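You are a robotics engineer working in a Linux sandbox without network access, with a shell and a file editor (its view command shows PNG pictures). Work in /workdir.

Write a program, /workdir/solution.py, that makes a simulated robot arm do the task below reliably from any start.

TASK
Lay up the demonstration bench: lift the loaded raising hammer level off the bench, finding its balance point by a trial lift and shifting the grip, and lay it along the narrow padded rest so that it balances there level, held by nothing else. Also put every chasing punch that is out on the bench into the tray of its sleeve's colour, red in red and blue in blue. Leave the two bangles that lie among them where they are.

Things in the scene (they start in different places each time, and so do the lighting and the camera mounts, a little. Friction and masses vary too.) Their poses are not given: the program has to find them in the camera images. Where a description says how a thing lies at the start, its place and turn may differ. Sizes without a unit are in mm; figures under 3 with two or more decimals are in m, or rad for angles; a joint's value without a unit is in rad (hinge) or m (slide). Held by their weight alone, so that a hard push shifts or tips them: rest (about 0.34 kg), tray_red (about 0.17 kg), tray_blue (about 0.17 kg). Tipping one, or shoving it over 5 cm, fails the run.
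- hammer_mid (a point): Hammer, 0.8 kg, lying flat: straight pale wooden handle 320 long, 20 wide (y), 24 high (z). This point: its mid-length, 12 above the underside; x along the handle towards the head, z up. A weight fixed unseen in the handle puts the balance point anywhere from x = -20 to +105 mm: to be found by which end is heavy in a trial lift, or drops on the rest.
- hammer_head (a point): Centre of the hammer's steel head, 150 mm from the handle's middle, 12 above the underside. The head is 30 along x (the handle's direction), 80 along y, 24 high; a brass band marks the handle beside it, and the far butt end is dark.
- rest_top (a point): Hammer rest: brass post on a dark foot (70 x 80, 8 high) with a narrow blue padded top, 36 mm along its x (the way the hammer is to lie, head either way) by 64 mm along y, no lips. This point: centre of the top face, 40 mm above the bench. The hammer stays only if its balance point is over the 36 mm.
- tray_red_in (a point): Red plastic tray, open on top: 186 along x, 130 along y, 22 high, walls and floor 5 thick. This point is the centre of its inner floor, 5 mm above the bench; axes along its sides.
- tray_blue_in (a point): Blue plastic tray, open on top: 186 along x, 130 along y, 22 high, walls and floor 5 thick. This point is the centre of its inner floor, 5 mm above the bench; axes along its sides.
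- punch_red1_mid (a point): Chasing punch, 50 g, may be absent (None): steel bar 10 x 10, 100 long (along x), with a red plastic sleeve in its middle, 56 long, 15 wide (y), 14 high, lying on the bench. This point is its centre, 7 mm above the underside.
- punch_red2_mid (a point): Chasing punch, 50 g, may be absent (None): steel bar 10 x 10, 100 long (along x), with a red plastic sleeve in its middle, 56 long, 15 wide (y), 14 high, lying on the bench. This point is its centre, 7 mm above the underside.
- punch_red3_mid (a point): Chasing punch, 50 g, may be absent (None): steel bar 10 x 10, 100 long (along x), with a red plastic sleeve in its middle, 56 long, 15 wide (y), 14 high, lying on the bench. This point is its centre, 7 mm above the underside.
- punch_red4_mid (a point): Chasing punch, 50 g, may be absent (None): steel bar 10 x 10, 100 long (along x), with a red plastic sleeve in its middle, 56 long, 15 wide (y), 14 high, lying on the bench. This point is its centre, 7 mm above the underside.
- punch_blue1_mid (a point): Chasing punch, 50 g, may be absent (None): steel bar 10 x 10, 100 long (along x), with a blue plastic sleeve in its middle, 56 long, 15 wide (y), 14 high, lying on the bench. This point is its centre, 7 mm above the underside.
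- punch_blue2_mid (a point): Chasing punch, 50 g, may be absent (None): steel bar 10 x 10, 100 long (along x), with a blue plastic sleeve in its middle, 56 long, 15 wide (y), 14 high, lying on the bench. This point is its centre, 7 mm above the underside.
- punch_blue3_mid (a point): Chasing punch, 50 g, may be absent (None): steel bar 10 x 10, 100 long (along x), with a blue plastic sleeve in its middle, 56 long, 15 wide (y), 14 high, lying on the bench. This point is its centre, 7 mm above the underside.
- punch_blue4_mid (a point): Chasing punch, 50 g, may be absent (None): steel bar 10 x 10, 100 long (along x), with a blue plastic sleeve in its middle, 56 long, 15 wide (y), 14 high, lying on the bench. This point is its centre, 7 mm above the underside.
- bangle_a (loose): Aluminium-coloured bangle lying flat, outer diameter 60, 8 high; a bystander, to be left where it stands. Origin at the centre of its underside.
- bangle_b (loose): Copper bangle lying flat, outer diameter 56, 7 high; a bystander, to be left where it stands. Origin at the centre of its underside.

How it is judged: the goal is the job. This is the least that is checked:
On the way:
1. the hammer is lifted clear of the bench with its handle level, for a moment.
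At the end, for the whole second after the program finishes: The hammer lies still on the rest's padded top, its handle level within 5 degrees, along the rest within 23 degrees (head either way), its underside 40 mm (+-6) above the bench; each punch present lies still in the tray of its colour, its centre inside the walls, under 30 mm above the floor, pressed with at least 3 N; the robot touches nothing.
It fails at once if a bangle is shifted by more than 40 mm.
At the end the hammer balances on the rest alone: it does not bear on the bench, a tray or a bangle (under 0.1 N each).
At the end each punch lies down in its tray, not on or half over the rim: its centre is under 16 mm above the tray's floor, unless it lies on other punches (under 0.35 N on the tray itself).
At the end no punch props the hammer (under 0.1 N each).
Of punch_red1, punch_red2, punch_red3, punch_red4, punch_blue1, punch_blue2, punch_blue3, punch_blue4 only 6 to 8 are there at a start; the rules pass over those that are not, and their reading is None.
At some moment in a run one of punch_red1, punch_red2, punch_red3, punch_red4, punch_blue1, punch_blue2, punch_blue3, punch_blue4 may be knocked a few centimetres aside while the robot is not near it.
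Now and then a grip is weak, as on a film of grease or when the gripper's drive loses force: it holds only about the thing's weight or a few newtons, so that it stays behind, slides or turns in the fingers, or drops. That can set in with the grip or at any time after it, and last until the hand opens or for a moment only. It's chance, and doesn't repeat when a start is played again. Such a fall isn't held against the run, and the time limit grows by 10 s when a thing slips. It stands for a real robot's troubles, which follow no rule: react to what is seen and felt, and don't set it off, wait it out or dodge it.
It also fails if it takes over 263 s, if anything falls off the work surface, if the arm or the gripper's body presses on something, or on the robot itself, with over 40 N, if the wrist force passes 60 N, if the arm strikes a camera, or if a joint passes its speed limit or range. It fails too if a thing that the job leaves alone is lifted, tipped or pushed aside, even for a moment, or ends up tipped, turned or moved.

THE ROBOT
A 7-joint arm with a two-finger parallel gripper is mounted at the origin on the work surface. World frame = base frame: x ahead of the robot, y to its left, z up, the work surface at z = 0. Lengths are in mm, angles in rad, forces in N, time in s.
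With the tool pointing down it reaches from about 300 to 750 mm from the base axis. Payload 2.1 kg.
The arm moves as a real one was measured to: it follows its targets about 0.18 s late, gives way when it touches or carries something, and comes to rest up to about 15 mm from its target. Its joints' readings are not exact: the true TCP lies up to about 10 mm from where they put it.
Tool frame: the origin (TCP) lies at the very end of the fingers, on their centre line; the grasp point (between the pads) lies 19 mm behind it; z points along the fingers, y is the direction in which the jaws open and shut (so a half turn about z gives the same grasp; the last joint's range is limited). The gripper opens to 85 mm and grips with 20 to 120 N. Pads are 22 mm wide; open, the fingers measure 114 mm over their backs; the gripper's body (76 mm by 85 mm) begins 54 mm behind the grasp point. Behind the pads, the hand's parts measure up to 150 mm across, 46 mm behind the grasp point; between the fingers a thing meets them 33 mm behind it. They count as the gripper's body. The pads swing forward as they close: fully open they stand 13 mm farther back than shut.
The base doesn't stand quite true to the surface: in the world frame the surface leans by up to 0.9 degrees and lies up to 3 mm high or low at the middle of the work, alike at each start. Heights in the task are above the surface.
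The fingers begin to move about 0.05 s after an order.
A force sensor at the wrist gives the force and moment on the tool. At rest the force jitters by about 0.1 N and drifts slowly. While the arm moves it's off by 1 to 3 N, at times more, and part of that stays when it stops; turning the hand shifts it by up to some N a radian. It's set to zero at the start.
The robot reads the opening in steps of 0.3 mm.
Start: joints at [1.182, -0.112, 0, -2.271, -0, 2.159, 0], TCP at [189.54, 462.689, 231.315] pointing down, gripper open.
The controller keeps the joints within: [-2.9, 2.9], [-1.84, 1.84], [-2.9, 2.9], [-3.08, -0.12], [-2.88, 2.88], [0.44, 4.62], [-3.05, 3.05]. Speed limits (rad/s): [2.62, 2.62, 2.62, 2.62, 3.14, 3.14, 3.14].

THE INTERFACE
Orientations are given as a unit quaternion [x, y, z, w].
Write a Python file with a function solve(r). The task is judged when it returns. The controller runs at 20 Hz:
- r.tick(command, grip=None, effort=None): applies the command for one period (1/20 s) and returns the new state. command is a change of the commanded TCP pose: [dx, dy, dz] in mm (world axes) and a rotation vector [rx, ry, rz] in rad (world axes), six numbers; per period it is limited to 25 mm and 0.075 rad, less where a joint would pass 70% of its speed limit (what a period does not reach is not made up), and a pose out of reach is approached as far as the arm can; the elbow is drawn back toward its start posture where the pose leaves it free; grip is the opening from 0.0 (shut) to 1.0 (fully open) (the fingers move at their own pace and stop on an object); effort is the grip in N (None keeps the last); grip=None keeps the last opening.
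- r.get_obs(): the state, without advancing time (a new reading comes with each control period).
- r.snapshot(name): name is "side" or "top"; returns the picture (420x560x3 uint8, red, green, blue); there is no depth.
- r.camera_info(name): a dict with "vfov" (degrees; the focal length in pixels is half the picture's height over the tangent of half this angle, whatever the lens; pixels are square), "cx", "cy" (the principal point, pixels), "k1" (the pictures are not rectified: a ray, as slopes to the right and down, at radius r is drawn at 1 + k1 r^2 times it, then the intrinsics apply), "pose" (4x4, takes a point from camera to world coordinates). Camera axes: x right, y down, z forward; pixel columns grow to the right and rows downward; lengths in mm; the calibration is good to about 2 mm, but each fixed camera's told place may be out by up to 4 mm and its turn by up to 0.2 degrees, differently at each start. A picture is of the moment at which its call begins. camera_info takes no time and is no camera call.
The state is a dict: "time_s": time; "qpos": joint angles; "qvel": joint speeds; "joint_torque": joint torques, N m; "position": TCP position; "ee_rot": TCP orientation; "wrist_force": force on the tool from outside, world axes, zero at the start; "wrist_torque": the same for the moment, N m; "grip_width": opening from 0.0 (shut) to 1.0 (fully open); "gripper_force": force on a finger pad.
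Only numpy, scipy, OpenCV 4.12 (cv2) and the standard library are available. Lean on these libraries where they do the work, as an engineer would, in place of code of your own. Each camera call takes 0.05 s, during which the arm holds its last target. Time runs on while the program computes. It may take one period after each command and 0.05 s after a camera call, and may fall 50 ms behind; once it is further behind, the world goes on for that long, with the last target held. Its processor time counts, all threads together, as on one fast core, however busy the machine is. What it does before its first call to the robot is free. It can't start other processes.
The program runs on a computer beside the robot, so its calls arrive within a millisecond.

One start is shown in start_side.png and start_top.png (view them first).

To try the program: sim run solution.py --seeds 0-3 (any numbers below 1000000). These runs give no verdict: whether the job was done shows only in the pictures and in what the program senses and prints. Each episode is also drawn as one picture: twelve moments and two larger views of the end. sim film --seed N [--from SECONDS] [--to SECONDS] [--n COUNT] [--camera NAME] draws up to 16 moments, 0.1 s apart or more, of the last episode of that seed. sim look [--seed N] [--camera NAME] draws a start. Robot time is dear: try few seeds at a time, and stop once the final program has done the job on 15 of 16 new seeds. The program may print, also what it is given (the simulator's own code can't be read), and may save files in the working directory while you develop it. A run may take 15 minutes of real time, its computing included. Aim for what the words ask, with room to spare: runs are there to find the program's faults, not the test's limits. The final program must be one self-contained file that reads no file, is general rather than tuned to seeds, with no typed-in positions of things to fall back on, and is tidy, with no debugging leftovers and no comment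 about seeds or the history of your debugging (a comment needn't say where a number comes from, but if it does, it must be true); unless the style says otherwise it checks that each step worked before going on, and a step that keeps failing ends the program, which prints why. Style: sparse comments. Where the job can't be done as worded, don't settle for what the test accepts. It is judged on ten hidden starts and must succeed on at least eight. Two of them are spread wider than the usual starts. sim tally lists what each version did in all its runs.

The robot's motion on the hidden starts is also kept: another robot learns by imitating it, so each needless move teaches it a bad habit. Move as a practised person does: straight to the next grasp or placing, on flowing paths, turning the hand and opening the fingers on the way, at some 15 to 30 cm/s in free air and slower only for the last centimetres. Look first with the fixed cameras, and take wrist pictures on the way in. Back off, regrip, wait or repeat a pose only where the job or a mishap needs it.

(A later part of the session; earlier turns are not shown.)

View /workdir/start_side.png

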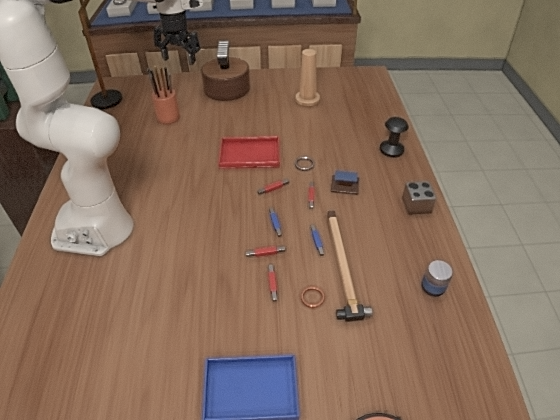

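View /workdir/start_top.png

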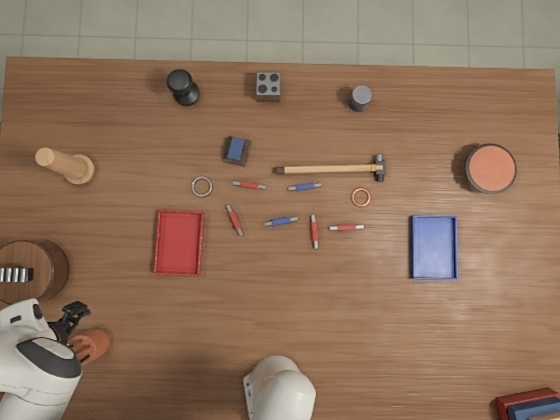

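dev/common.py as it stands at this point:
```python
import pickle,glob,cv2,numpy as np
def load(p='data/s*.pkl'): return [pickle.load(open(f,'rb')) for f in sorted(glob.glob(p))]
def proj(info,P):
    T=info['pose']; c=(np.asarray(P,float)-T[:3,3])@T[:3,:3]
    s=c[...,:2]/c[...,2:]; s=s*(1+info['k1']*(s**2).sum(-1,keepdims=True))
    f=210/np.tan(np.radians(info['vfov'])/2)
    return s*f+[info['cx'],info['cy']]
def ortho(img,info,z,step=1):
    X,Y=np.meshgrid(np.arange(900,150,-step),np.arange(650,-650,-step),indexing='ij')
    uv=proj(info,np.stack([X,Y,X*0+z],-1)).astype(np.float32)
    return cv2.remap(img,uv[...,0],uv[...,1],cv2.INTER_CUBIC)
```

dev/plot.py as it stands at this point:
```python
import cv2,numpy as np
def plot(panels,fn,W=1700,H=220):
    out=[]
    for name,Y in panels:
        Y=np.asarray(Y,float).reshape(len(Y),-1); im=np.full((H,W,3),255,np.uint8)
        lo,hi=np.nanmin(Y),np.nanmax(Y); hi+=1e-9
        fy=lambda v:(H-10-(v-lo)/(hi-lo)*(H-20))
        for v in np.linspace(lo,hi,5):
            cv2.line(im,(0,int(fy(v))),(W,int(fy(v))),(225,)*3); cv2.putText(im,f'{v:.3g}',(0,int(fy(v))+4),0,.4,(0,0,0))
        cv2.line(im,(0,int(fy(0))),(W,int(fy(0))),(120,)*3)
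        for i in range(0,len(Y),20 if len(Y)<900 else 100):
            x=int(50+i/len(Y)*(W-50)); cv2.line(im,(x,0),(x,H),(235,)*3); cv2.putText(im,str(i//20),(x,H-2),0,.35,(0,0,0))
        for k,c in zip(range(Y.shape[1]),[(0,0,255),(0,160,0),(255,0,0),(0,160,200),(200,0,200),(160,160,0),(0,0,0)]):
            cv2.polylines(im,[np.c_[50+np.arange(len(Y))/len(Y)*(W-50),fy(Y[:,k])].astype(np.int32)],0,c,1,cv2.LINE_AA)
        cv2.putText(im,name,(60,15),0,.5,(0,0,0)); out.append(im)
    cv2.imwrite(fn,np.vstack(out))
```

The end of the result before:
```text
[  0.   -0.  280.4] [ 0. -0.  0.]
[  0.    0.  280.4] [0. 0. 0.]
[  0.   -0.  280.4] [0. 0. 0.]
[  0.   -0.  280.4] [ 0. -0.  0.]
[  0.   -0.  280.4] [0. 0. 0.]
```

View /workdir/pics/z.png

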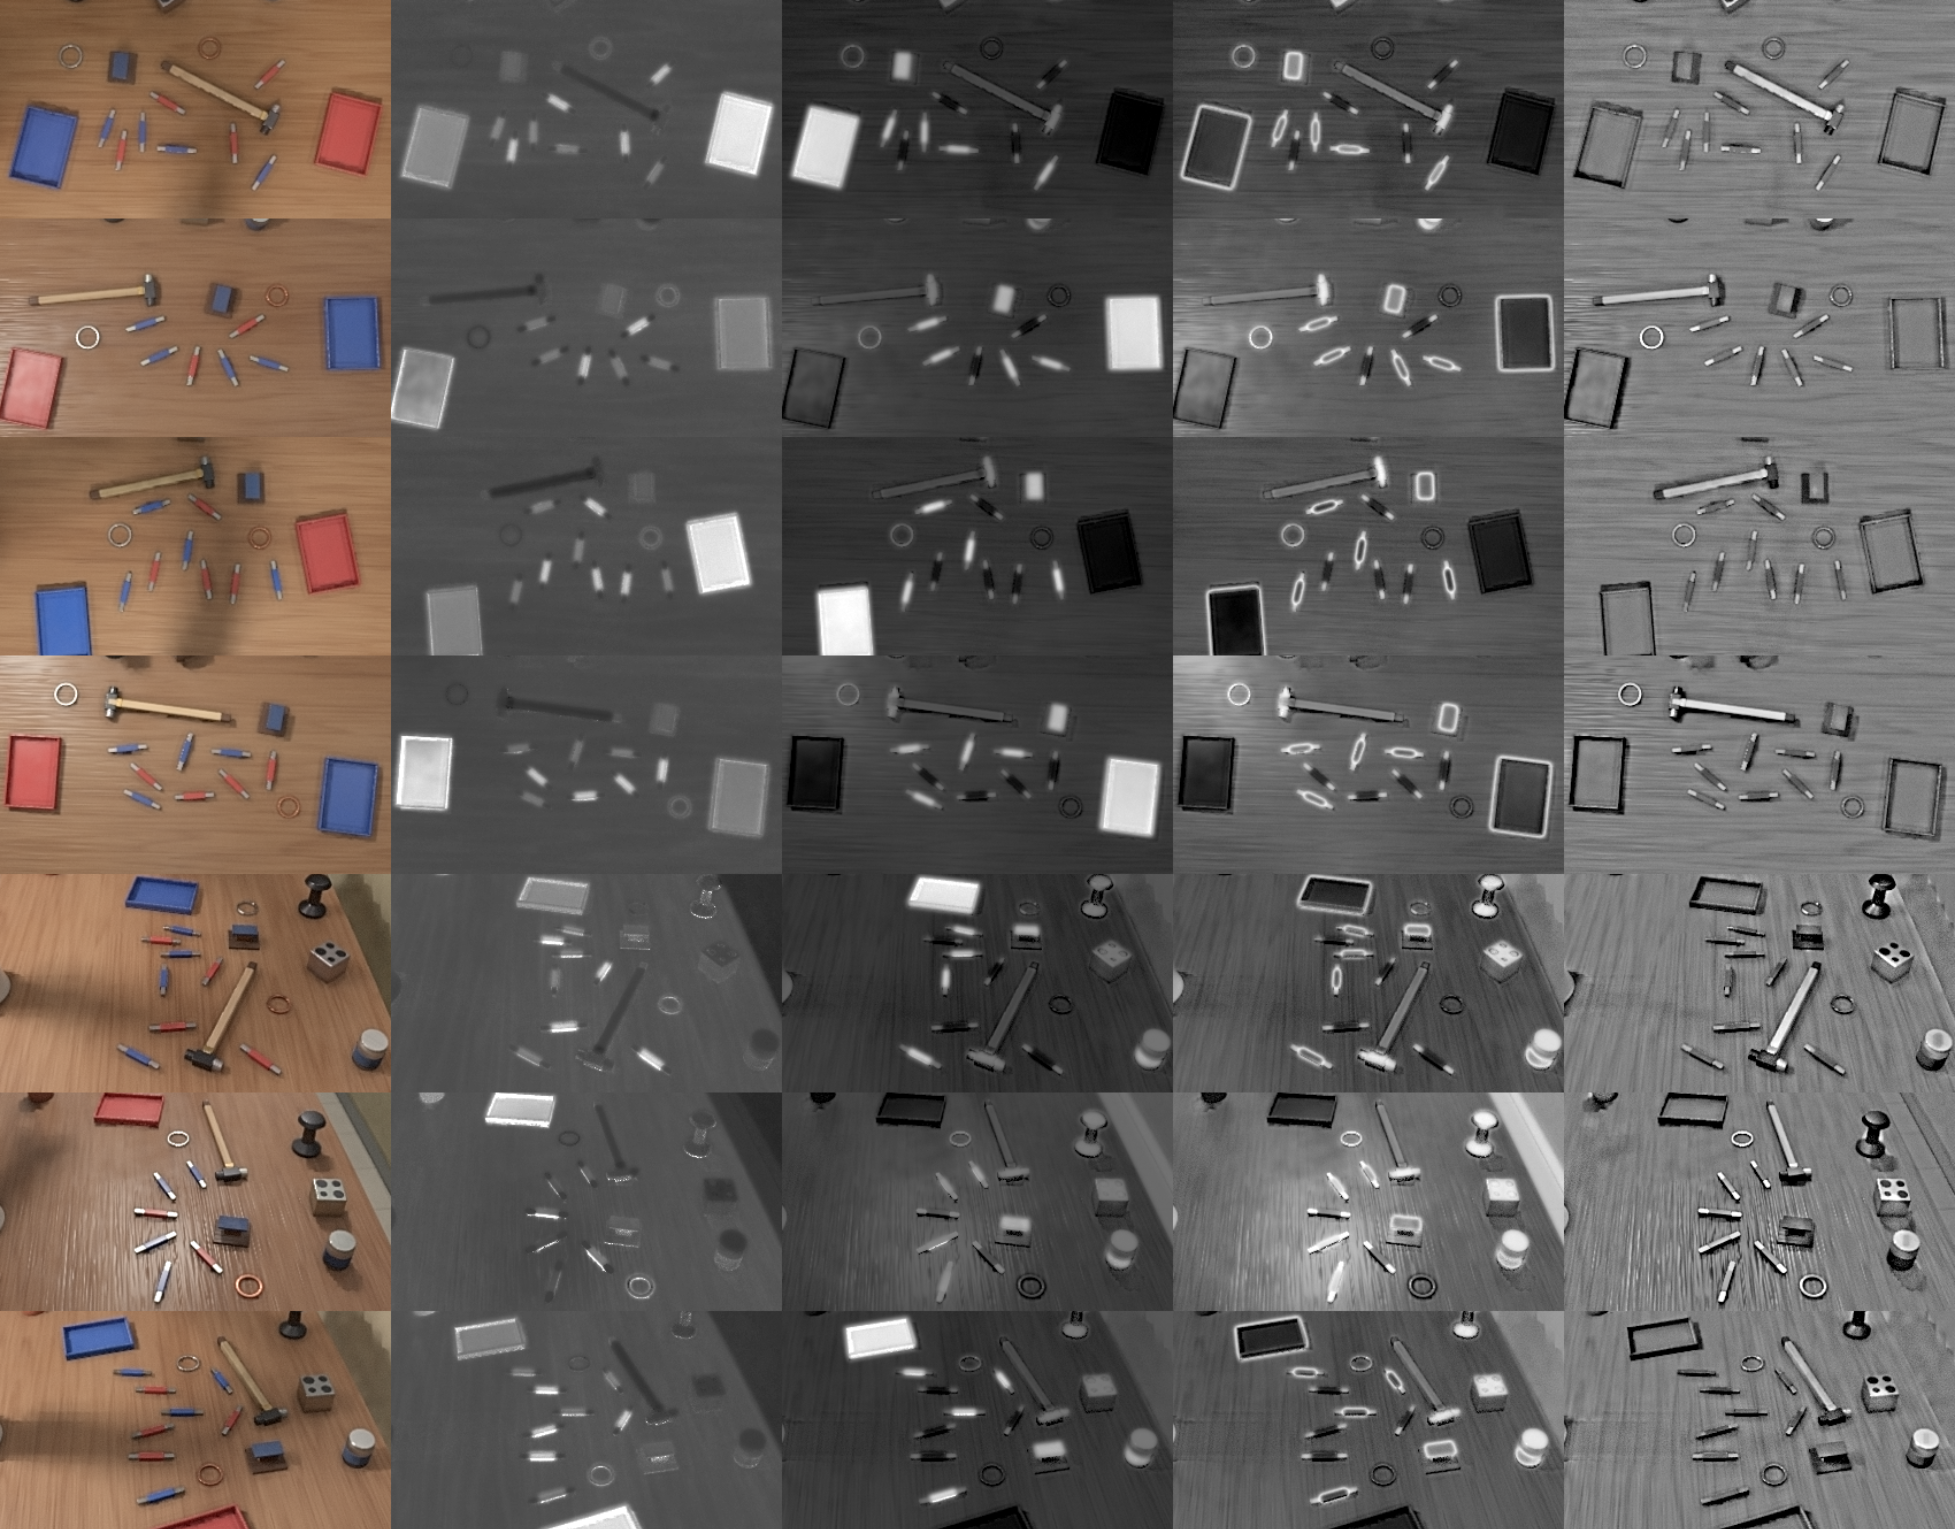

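```bash
cd /workdir; cat >> dev/common.py <<'E'
from scipy.spatial.transform import Rotation as R
def fk(q):
    T=np.eye(4);out=[]
    for a,d,al,t in zip([0,0,0,82.5,-82.5,0,88],[333,0,316,0,384,0,0],[0,-1,1,1,-1,1,1],q):
        al*=np.pi/2;ca,sa,ct,st=np.cos(al),np.sin(al),np.cos(t),np.sin(t)
        T=T@np.array([[ct,-st,0,a],[st*ca,ct*ca,-sa,-d*sa],[st*sa,ct*sa,ca,d*ca],[0,0,0,1]]);out.append(T)
    return np.array(out)
def jac(q):
    T=fk(q); p=T[-1,:3,3]+280.4*T[-1,:3,2]
    return np.vstack([np.cross(T[:,:3,2],p-T[:,:3,3]).T,T[:,:3,2].T])
E
python3 - <<'E'
import sys; sys.path.insert(0,'dev')
from common import *; from plot import plot
for e_ in load('data/e*.pkl'):
  L=e_['log']
  g=lambda k:np.array([l[k] for l in L])
  cp=g('cp'); p=g('position'); n=len(p); t=np.arange(n)/20
  e=np.c_[p-cp,(R.from_quat(g('ee_rot'))*R.from_quat(g('cq')).inv()).as_rotvec()]
  ok=(np.abs(g('wrist_force')[:,2])<3)&((t<9)|(t>11.7))&(np.abs(g('wrist_torque')).max(1)<.25)
  qd=np.gradient(g('qpos'),axis=0)*20; qdd=np.gradient(qd,axis=0)*20
  s=np.zeros(7);Sg=[]
  for v in qd: s=np.clip(s+v/20/.001,-1,1); Sg.append(s)
  J=np.array([jac(q) for q in g('qpos')])
  A=np.concatenate([J*np.array(Sg)[:,None],J*qd[:,None],J*qdd[:,None],J],2)
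  w=np.array([1,1,1,400,400,400.]); W=ok[:,None]*w; W[t>18,5]=0
  x=np.linalg.lstsq((A*W[...,None]).reshape(-1,28),(e*W).ravel(),rcond=None)[0]
  print(x.reshape(4,7).round(4)); res=(e-A@x)*W; print(res.std(0))
plot([('res',res[:,:3]),('r',res[:,3:]),('M',np.clip(g('wrist_torque'),-.2,.2))],'pics/z.png')
print(np.diff(g('time_s'))[:100].round(3))
E
```

View /workdir/pics/z.png

```text
[[-0.0022  0.0005 -0.0008  0.0044 -0.005  -0.0028 -0.0161]
 [-0.1555 -0.2057 -0.1782 -0.2134 -0.2119 -0.2016 -0.2506]
 [-0.0134 -0.0214 -0.0106 -0.0175  0.0027 -0.0192 -0.0054]
 [-0.0011 -0.0033  0.0032  0.0032 -0.0033 -0.0056  0.0044]]
[4.04283393 3.23204302 4.67739431 2.51375921 3.30225309 1.29195921]
[[-0.0021  0.0006 -0.0008  0.0045 -0.0048 -0.0025 -0.0164]
 [-0.1554 -0.2062 -0.1795 -0.2131 -0.211  -0.2017 -0.2472]
 [-0.0134 -0.0215 -0.0115 -0.0174  0.0028 -0.0192 -0.0054]
 [-0.0011 -0.0034  0.0034  0.0031 -0.0032 -0.0057  0.0045]]
[4.06884491 3.26494623 4.71064927 2.53163752 3.39792497 1.2232524 ]
[0.05 0.05 0.05 0.05 0.05 0.05 0.05 0.05 0.05 0.05 0.05 0.05 0.05 0.05
 0.05 0.05 0.05 0.05 0.05 0.05 0.05 0.05 0.05 0.05 0.05 0.05 0.05 0.05
 0.05 0.05 0.05 0.05 0.05 0.05 0.05 0.05 0.05 0.05 0.05 0.05 0.05 0.05
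 0.05 0.05 0.05 0.05 0.05 0.05 0.05 0.05 0.05 0.05 0.05 0.05 0.05 0.05
 0.05 0.05 0.05 0.05 0.05 0.05 0.05 0.05 0.05 0.05 0.05 0.05 0.05 0.05
 0.05 0.05 0.05 0.05 0.05 0.05 0.05 0.05 0.05 0.15 0.05 0.05 0.05 0.05
 0.05 0.05 0.05 0.05 0.05 0.05 0.05 0.05 0.05 0.15 0.05 0.05 0.05 0.05
 0.05 0.05]
```

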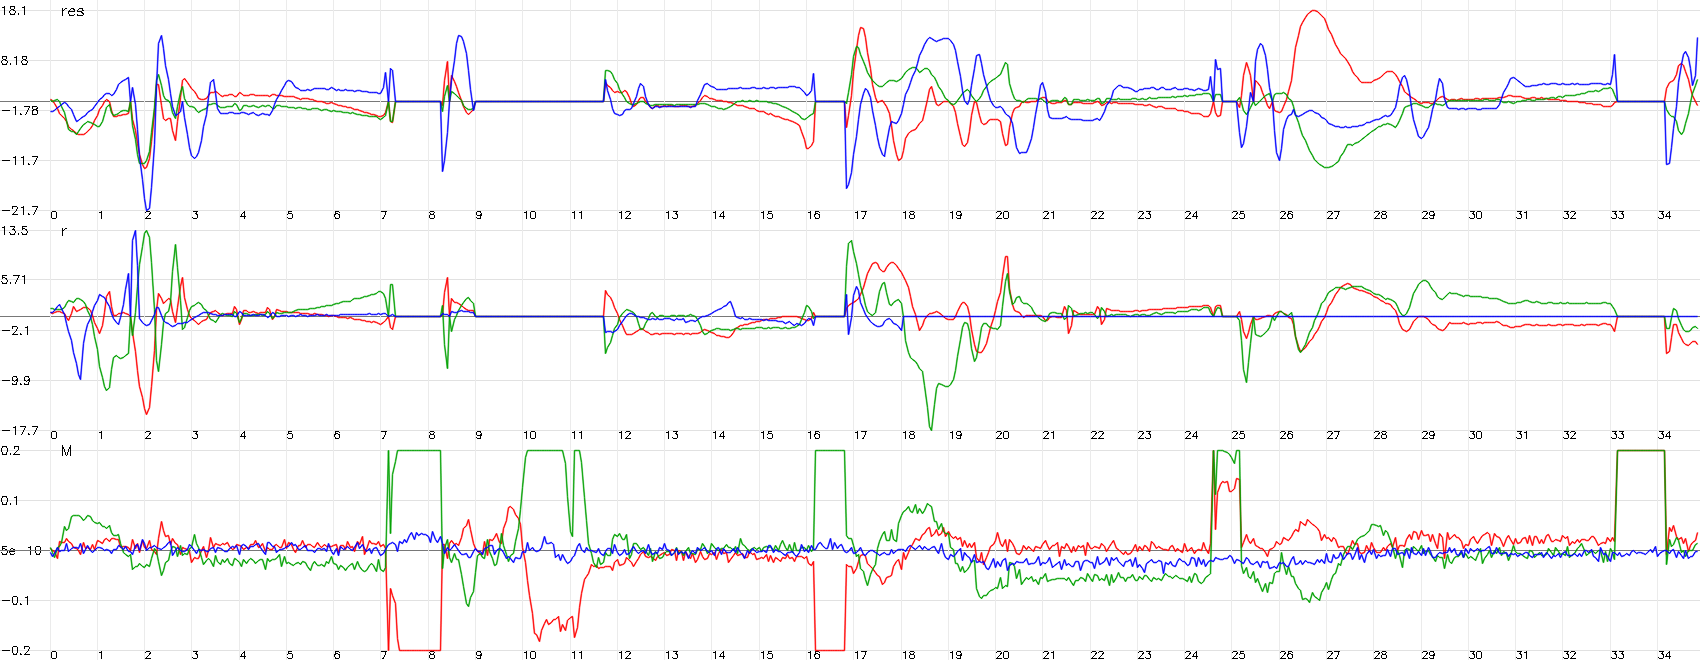

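```bash
cd /workdir; cat > dev/vis.py <<'E'
"""Sort the chasing punches into their trays, then balance the hammer on its rest.

Poses are [x, y, height above the bench, yaw, pitch] in mm and rad; positive pitch dips the +x end.
"""
import itertools

import cv2
import numpy as np
from scipy.spatial.transform import Rotation

cv2.setNumThreads(1)

DT = 0.05
RED, BLUE, LIGHT, STEEL = range(4)
NAMES = {RED: "red", BLUE: "blue"}
X_RANGE, Y_RANGE = (170, 850), (-620, 620)
BENCH_PLANE = np.array([0.0, 0.0, 0.0])


class Failure(Exception):
    pass


def wrap(angle, period=np.pi):
    return (angle + period / 2) % period - period / 2


def to_world(poses, points):
    poses = np.asarray(poses, float)
    x, y, z, yaw, pitch = np.moveaxis(poses[..., None, :], -1, 0)
    a, b, c = np.asarray(points, float).T
    a, c = a * np.cos(pitch) + c * np.sin(pitch), c * np.cos(pitch) - a * np.sin(pitch)
    return np.stack([x + a * np.cos(yaw) - b * np.sin(yaw), y + a * np.sin(yaw) + b * np.cos(yaw), z + c], -1)


def along(pose, distance, across=0.0, up=0.0):
    return np.r_[to_world(pose, [[distance, across, up]])[0], pose[3:]]


def to_local(pose, points):
    c, s = np.cos(pose[3]), np.sin(pose[3])
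    return (np.asarray(points)[..., :2] - pose[:2]) @ np.array([[c, -s], [s, c]])


def grid(xs, ys, z=0.0):
    return np.array([(x, y, z) for x in xs for y in ys], float)


# ---------------------------------------------------------------- vision

class Template:
    """Weighted patches of colour features, fixed to an object."""

    def __init__(self, *patches):
        self.points = np.vstack([points for points, _ in patches])
        self.weights = np.vstack([np.tile([w.get(c, 0) / len(points) for c in range(4)], (len(points), 1))
                                  for points, w in patches]).astype(np.float32)


def mirrored(*values):
    return [s * v for v in values for s in (-1, 1)]


def punch_template(colour):
    gain = 4 if colour == RED else 2.2
    return Template((grid(range(-24, 25, 8), (-4, 0, 4)), {colour: gain}),
                    (grid(range(-24, 25, 8), mirrored(13)), {colour: -gain}),
                    (grid(mirrored(34, 40, 46), (-2, 2)), {STEEL: 0.5, LIGHT: 0.3}),
                    (grid(mirrored(36, 44), mirrored(12)), {STEEL: -0.3, LIGHT: -0.2}),
                    (grid(mirrored(56), (-2, 2)), {STEEL: -0.2, LIGHT: -0.1}))


PUNCH = {colour: punch_template(colour) for colour in NAMES}
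PALE, NOT_PALE = {LIGHT: 1.2, RED: -6}, {LIGHT: -1.2, RED: 6}
HAMMER = Template((grid(range(-125, 120, 20), (-6, 0, 6), 10), PALE),
                  (grid(range(-125, 120, 20), mirrored(17), 6), NOT_PALE),
                  (grid((142, 150, 158), mirrored(17, 25, 33), 6), {STEEL: 0.4, LIGHT: -0.2}),
                  (grid((127, 173), mirrored(22, 32), 4), {STEEL: -0.4, LIGHT: 0.2}),
                  (grid((-153, -146, -141), (-4, 4), 10), {LIGHT: -0.25}),
                  (grid((-134, -128), (-4, 4), 10), {LIGHT: 0.25}))


def ring(radius, count=20):
    angle = np.arange(count) * 2 * np.pi / count
    return radius * np.c_[np.cos(angle), np.sin(angle), 0 * angle]


BANGLES = [Template((ring(27), {STEEL: 1}), (ring(16), {STEEL: -0.5}), (ring(38), {STEEL: -0.5})),
           Template((ring(25), {RED: 10}), (ring(14), {RED: -5}), (ring(36), {RED: -5}))]


class Camera:
    def __init__(self, robot, name):
        self.robot, self.name = robot, name
        info = robot.camera_info(name)
        self.rotation, self.origin = info["pose"][:3, :3], info["pose"][:3, 3].copy()
        self.focal = 210 / np.tan(np.radians(info["vfov"]) / 2)
        self.centre, self.k1 = np.array([info["cx"], info["cy"]]), info["k1"]
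        self.features = None

    def project(self, points):
        world = points - self.origin
        world[..., 2] += BENCH_PLANE[0] + points[..., :2] @ BENCH_PLANE[1:]
        local = world @ self.rotation
        u, v = local[..., 0] / local[..., 2], local[..., 1] / local[..., 2]
        scale = self.focal * (1 + self.k1 * (u * u + v * v))
        return (np.stack([u * scale, v * scale], -1) + self.centre).astype(np.float32)

    def capture(self):
        """Colour features; red and blue are relative to the bench's own hue."""
        image = self.robot.snapshot(self.name)
        r, g, b = cv2.split(image.astype(np.float32))
        total = r + g + b + 20
        red, blue = (r - 2 * g + b) / total, (b - r) / total
        steel = np.clip(1 - cv2.magnitude(1.5 * red, blue + 0.02) / 0.25, 0, 1)
        around = cv2.resize(cv2.medianBlur(image[::4, ::4, 1].copy(), 7), g.shape[::-1])
        light = np.clip(np.log((g + 10) / (around + np.float32(10))), -0.4, 0.4)
        self.features = cv2.merge([np.where(blue < 0, red, 0.6 * red) - np.median(red[::8, ::8]),
                                   blue - np.median(blue[::8, ::8]), light, steel])

    def sample(self, points):
        return cv2.remap(self.features, self.project(points), None, cv2.INTER_LINEAR)

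    def score(self, template, poses):
        return np.tensordot(self.sample(to_world(poses, template.points)), template.weights)

    def plan_view(self, height, step=2):
        x, y = np.meshgrid(np.arange(*X_RANGE, step), np.arange(*Y_RANGE, step), indexing="ij")
        points = np.dstack([x, y, np.full(x.shape, float(height))])
        return points, self.sample(points)

    def blobs(self, colour, level, height, step=2):
        """Patches of one colour as (pose, length, width), the pose's x along the length."""
        points, view = self.plan_view(height, step)
        mask = view[..., colour] > level
        if colour == RED:
            mask &= view[..., BLUE] < 0.2
        found = []
        for outline in cv2.findContours(mask.astype(np.uint8), cv2.RETR_EXTERNAL, cv2.CHAIN_APPROX_NONE)[0]:
            if len(outline) * step > 70:
                xy = points[outline[:, 0, 1], outline[:, 0, 0], :2].astype(np.float32)
                centre, (length, width), angle = cv2.minAreaRect(xy)
                if width > length:
                    length, width, angle = width, length, angle + 90
                found.append((np.r_[centre, height, wrap(np.radians(angle)), 0], length + step, width + step))
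        return found


def refine(cameras, template, pose, steps, rounds=7):
    """Pattern search for the best match near a pose; steps of zero stay fixed."""
    moves = np.array(list(itertools.product(*[(0, -s, s) if s else (0,) for s in steps])), float)
    for _ in range(rounds):
        scores = np.mean([camera.score(template, pose + moves) for camera in cameras], 0)
        best = np.argmax(scores)
        pose = pose + moves[best]
        moves *= 0.8 if best else 0.5
    return pose, scores[best]


def best_blob(camera, colour, levels, height, size, what, near=None):
    found = [blob for level in levels for blob in camera.blobs(colour, level, height)
             if near is None or np.hypot(*(blob[0] - near)[:2]) < 50]
    misfit = [np.hypot(length - size[0], width - size[1]) for _, length, width in found]
    if not found or min(misfit) > 0.25 * size[0]:
        raise Failure(f"cannot see the {what}")
    return found[np.argmin(misfit)][0]


def find_bangle(camera, template):
    points, _ = camera.plan_view(5, 4)
    points = points.reshape(-1, 3)
    poses = np.c_[points, np.zeros((len(points), 2))]
    scores = np.concatenate([camera.score(template, part) for part in np.array_split(poses, 8)])
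    return refine([camera], template, poses[np.argmax(scores)], (2, 2, 0, 0, 0))


def search_hammer(camera):
    points, view = camera.plan_view(20, 6)
    steel = cv2.blur(view[..., STEEL], (3, 3))
    heads = points[(steel > 0.45) & (cv2.blur(view[..., LIGHT], (3, 3)) < 0)]
    best = []
    for yaw in np.radians(np.arange(0, 360, 3)):
        poses = np.c_[heads - [150 * np.cos(yaw), 150 * np.sin(yaw), 8], np.tile([yaw, 0], (len(heads), 1))]
        scores = camera.score(HAMMER, poses)
        best.append((scores.max(), poses[np.argmax(scores)]))
    best.sort(key=lambda b: -b[0])
    return max((refine([camera], HAMMER, pose, (4, 4, 0, 0.02, 0), 9) for _, pose in best[:4]), key=lambda b: b[1])


def search_punches(camera, colour):
    found = []
    for pose, length, width in camera.blobs(colour, 0.1 if colour == RED else 0.27, 7):
        if 35 < length < 90 and width < 28:
            found.append(refine([camera], PUNCH[colour], pose, (2, 2, 0, 0.05, 0)))
    return found
E
cat > dev/t1.py <<'E'
import sys,time; sys.path.insert(0,'dev')
from common import *; from vis import *
class Fake:
    def __init__(s,d): s.d=d
    def camera_info(s,n): return s.d[n+'_info']
    def snapshot(s,n): return s.d[n][0]
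np.set_printoptions(precision=2,suppress=True,linewidth=160)
ims=[];diffs=[]
for i,d in enumerate(load()):
    top,side=Camera(Fake(d),'top'),Camera(Fake(d),'side'); t0=time.time(); top.capture(); side.capture(); t1=time.time()
    im=cv2.resize(d['top'][0][...,::-1],None,fx=2,fy=2,interpolation=cv2.INTER_CUBIC)
    def draw(p,pts): cv2.polylines(im,[((top.project(to_world(p,pts))*2+.5)*16).astype(np.int32)],1,(0,255,0),1,cv2.LINE_AA,4)
    box=lambda a,b,z=0:[(a,b,z),(a,-b,z),(-a,-b,z),(-a,b,z)]
    for c,l in ((RED,(.07,.11,.15)),(BLUE,(.2,.27,.34))): draw(best_blob(top,c,l,11,(188,135),'t'),box(93,65,11))
    rest=best_blob(top,BLUE,(.22,.26,.3,.34),38,(64,36),'rest'); draw(rest,box(32,18))
    r2=best_blob(side,BLUE,(.18,.22,.26,.3,.34),37,(65,42),'rest',rest)
    t2=time.time()
    B=[find_bangle(top,t) for t in BANGLES]
    for p,s in B: draw(p,ring(30))
    t3=time.time();h,hs=search_hammer(top); draw(h,box(160,10,12)); draw(along(h,150),box(15,40));t4=time.time()
    h2,hs2=refine([side],HAMMER,h,(4,4,0,.02,0),9)
    h3,hs3=refine([top,side],HAMMER,h,(3,3,4,.02,.03),9)
    P=[(c,)+p for c in NAMES for p in search_punches(top,c)]; t5=time.time()
    dd=[]
    for c,p,s in P:
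        draw(p,box(50,7.5)); p2,s2=refine([side],PUNCH[c],p,(3,3,0,.05,0),9); dd.append(np.r_[p[:2],(p2-p)[[0,1,3]],s,s2])
    dd=np.array(dd); diffs.append(dd)
    print(i,len(P),'bang',np.array([b[1] for b in B]),'ham',np.array([hs,hs2]),(h2-h)[[0,1,3]],h3[[2,4]],'rest',(r2-rest)[[0,1,3]],'pun',dd[:,2:5].mean(0),dd[:,2:5].std(0),dd[:,5:].min(0))
    ims.append(im[120:600,200:920])
print(np.diff([t0,t1,t2,t3,t4,t5]))
A=np.vstack(diffs); print(np.linalg.lstsq(np.c_[np.ones(len(A)),(A[:,:2]-[500,0])/100],A[:,2:4],rcond=None)[0])
for k in (0,9): cv2.imwrite(f'pics/m{k}.png',np.vstack([np.hstack(ims[i:i+3]) for i in range(k,k+9,3)]))
E
python3 dev/t1.py
```

```text
0 6 bang [0.35 1.05] ham [1.18 1.28] [-2.77  1.39 -0.  ] [13.92 -0.01] rest [-4.71 -5.34  0.12] pun [-3.99 -2.03 -0.01] [1.07 1.8  0.02] [0.78 0.62]
1 8 bang [0.36 0.84] ham [1.41 1.5 ] [  6.78 -10.72  -0.02] [-4.48  0.  ] rest [  4. -14.   0.] pun [ 2.96 -8.58  0.02] [0.89 3.84 0.07] [0.67 0.14]
2 9 bang [0.24 1.06] ham [1.23 1.22] [ 0.36 -1.42 -0.01] [11.74  0.01] rest [-0.35 -2.52 -0.02] pun [1.34 0.22 0.01] [1.53 3.35 0.03] [0.16 0.34]
Traceback (most recent call last):
  File "/workdir/dev/t1.py", line 16, in <module>
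    r2=best_blob(side,BLUE,(.18,.22,.26,.3,.34),37,(65,42),'rest',rest)
  File "/workdir/dev/vis.py", line 165, in best_blob
    raise Failure(f"cannot see the {what}")
vis.Failure: cannot see the rest
```

```bash
cd /workdir; sed -i "s/^    r2=best_blob(\(.*\))$/    try: r2=best_blob(\1)\n    except Failure: r2=rest*np.nan/" dev/t1.py; python3 dev/t1.py
```

View /workdir/pics/m0.png

```text
0 6 bang [0.35 1.05] ham [1.18 1.28] [-2.77  1.39 -0.  ] [13.92 -0.01] rest [-4.71 -5.34  0.12] pun [-3.99 -2.03 -0.01] [1.07 1.8  0.02] [0.78 0.62]
1 8 bang [0.36 0.84] ham [1.41 1.5 ] [  6.78 -10.72  -0.02] [-4.48  0.  ] rest [  4. -14.   0.] pun [ 2.96 -8.58  0.02] [0.89 3.84 0.07] [0.67 0.14]
2 9 bang [0.24 1.06] ham [1.23 1.22] [ 0.36 -1.42 -0.01] [11.74  0.01] rest [-0.35 -2.52 -0.02] pun [1.34 0.22 0.01] [1.53 3.35 0.03] [0.16 0.34]
3 5 bang [0.33 0.77] ham [1.26 1.19] [1.82 2.43 0.  ] [13.48  0.01] rest [nan nan nan] pun [-1.79 -0.31  0.01] [1.38 2.11 0.01] [0.69 0.4 ]
4 7 bang [0.45 0.44] ham [1.36 1.3 ] [ 0.32  2.26 -0.  ] [13.6  -0.02] rest [-1.34  0.38  0.02] pun [-2.91  0.89 -0.02] [2.33 3.11 0.08] [0.7  0.56]
5 7 bang [0.32 0.85] ham [1.26 1.3 ] [ 0.79  4.69 -0.  ] [16.96 -0.02] rest [ 2.18 -1.29  0.  ] pun [-0.49 -0.64  0.04] [1.95 2.84 0.07] [0.68 0.58]
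6 7 bang [0.37 1.01] ham [1.07 1.15] [-1.6   3.14  0.  ] [14.69 -0.01] rest [-0.14  1.81  0.  ] pun [-2.19  4.1   0.03] [1.29 1.64 0.06] [0.18 0.18]
7 9 bang [0.3  0.47] ham [1.15 1.24] [ 4.72  3.23 -0.01] [13.08  0.  ] rest [ 4.29  0.7  -0.05] pun [2.36 0.34 0.01] [2.78 5.79 0.08] [0.19 0.23]
8 7 bang [0.33 0.53] ham [0.95 0.9 ] [-11.25   1.02   0.  ] [3.01 0.01] rest [nan nan nan] pun [-9.25 -0.61 -0.  ] [1.66 2.94 0.04] [0.14 0.11]
9 7 bang [0.39 0.65] ham [1.26 1.24] [ 0.93 -4.   -0.01] [4.64 0.02] rest [-1.8  -8.6  -0.08] pun [-2.34 -3.51  0.  ] [1.68 1.44 0.01] [0.81 0.53]
10 8 bang [0.33 0.97] ham [1.37 1.33] [ 7.2   1.53 -0.01] [7.79 0.01] rest [ 6.36 -0.37 -0.02] pun [4.76 4.41 0.01] [1.01 0.48 0.02] [0.73 0.45]
11 9 bang [0.34 0.69] ham [1.31 1.16] [-0.93  6.36  0.  ] [15.66  0.03] rest [nan nan nan] pun [-0.17  6.67 -0.  ] [3.47 5.59 0.02] [0.18 0.11]
12 8 bang [0.44 0.49] ham [1.28 1.22] [-4.   -0.27  0.01] [13.28  0.  ] rest [-4.51 -2.38  0.02] pun [-6.82  1.12  0.01] [1.67 2.29 0.02] [0.73 0.53]
13 7 bang [0.33 0.59] ham [0.97 1.02] [-6.87  0.    0.  ] [9.18 0.  ] rest [-5.29 -2.18  0.  ] pun [-4.19  0.77 -0.04] [3.6  4.01 0.07] [0.16 0.24]
14 8 bang [0.33 0.65] ham [1.3  1.43] [ 1.94 -7.87  0.  ] [2.62 0.  ] rest [ 1.06 -8.63  0.09] pun [ 0.63 -5.58  0.01] [2.06 2.35 0.01] [0.72 0.31]
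15 7 bang [0.33 0.54] ham [0.96 1.29] [-4.   -1.72 -0.01] [6.74 0.02] rest [-2.79 -6.43  0.08] pun [-0.36 -1.89  0.01] [2.11 2.22 0.01] [0.66 0.46]
16 6 bang [0.31 0.51] ham [1.32 1.01] [-2.1   2.64  0.01] [12.37  0.01] rest [ 2.54 -2.24  0.  ] pun [2.53 1.7  0.01] [1.92 2.25 0.02] [0.74 0.57]
17 8 bang [0.34 0.55] ham [1.03 1.1 ] [ 2.89 -5.7   0.01] [8.88 0.02] rest [nan nan nan] pun [ 1.35 -4.88 -0.03] [4.8  4.88 0.09] [0.17 0.17]
18 8 bang [0.33 0.61] ham [1.1 1.1] [-1.26  7.49 -0.  ] [16.36 -0.01] rest [1. 1. 0.] pun [0.44 3.48 0.01] [1.28 2.53 0.02] [0.75 0.39]
19 6 bang [0.33 0.8 ] ham [1.16 0.22] [ 2.52 -7.4  -0.  ] [ 3.95 -0.  ] rest [ 0. -7.  0.] pun [-2.06 -1.25  0.01] [2.46 1.8  0.01] [0.66 0.51]
[0.02 0.6  1.3  3.04 0.17]
[[-0.73 -0.1 ]
 [ 0.78  0.46]
 [-0.17 -0.54]]
```

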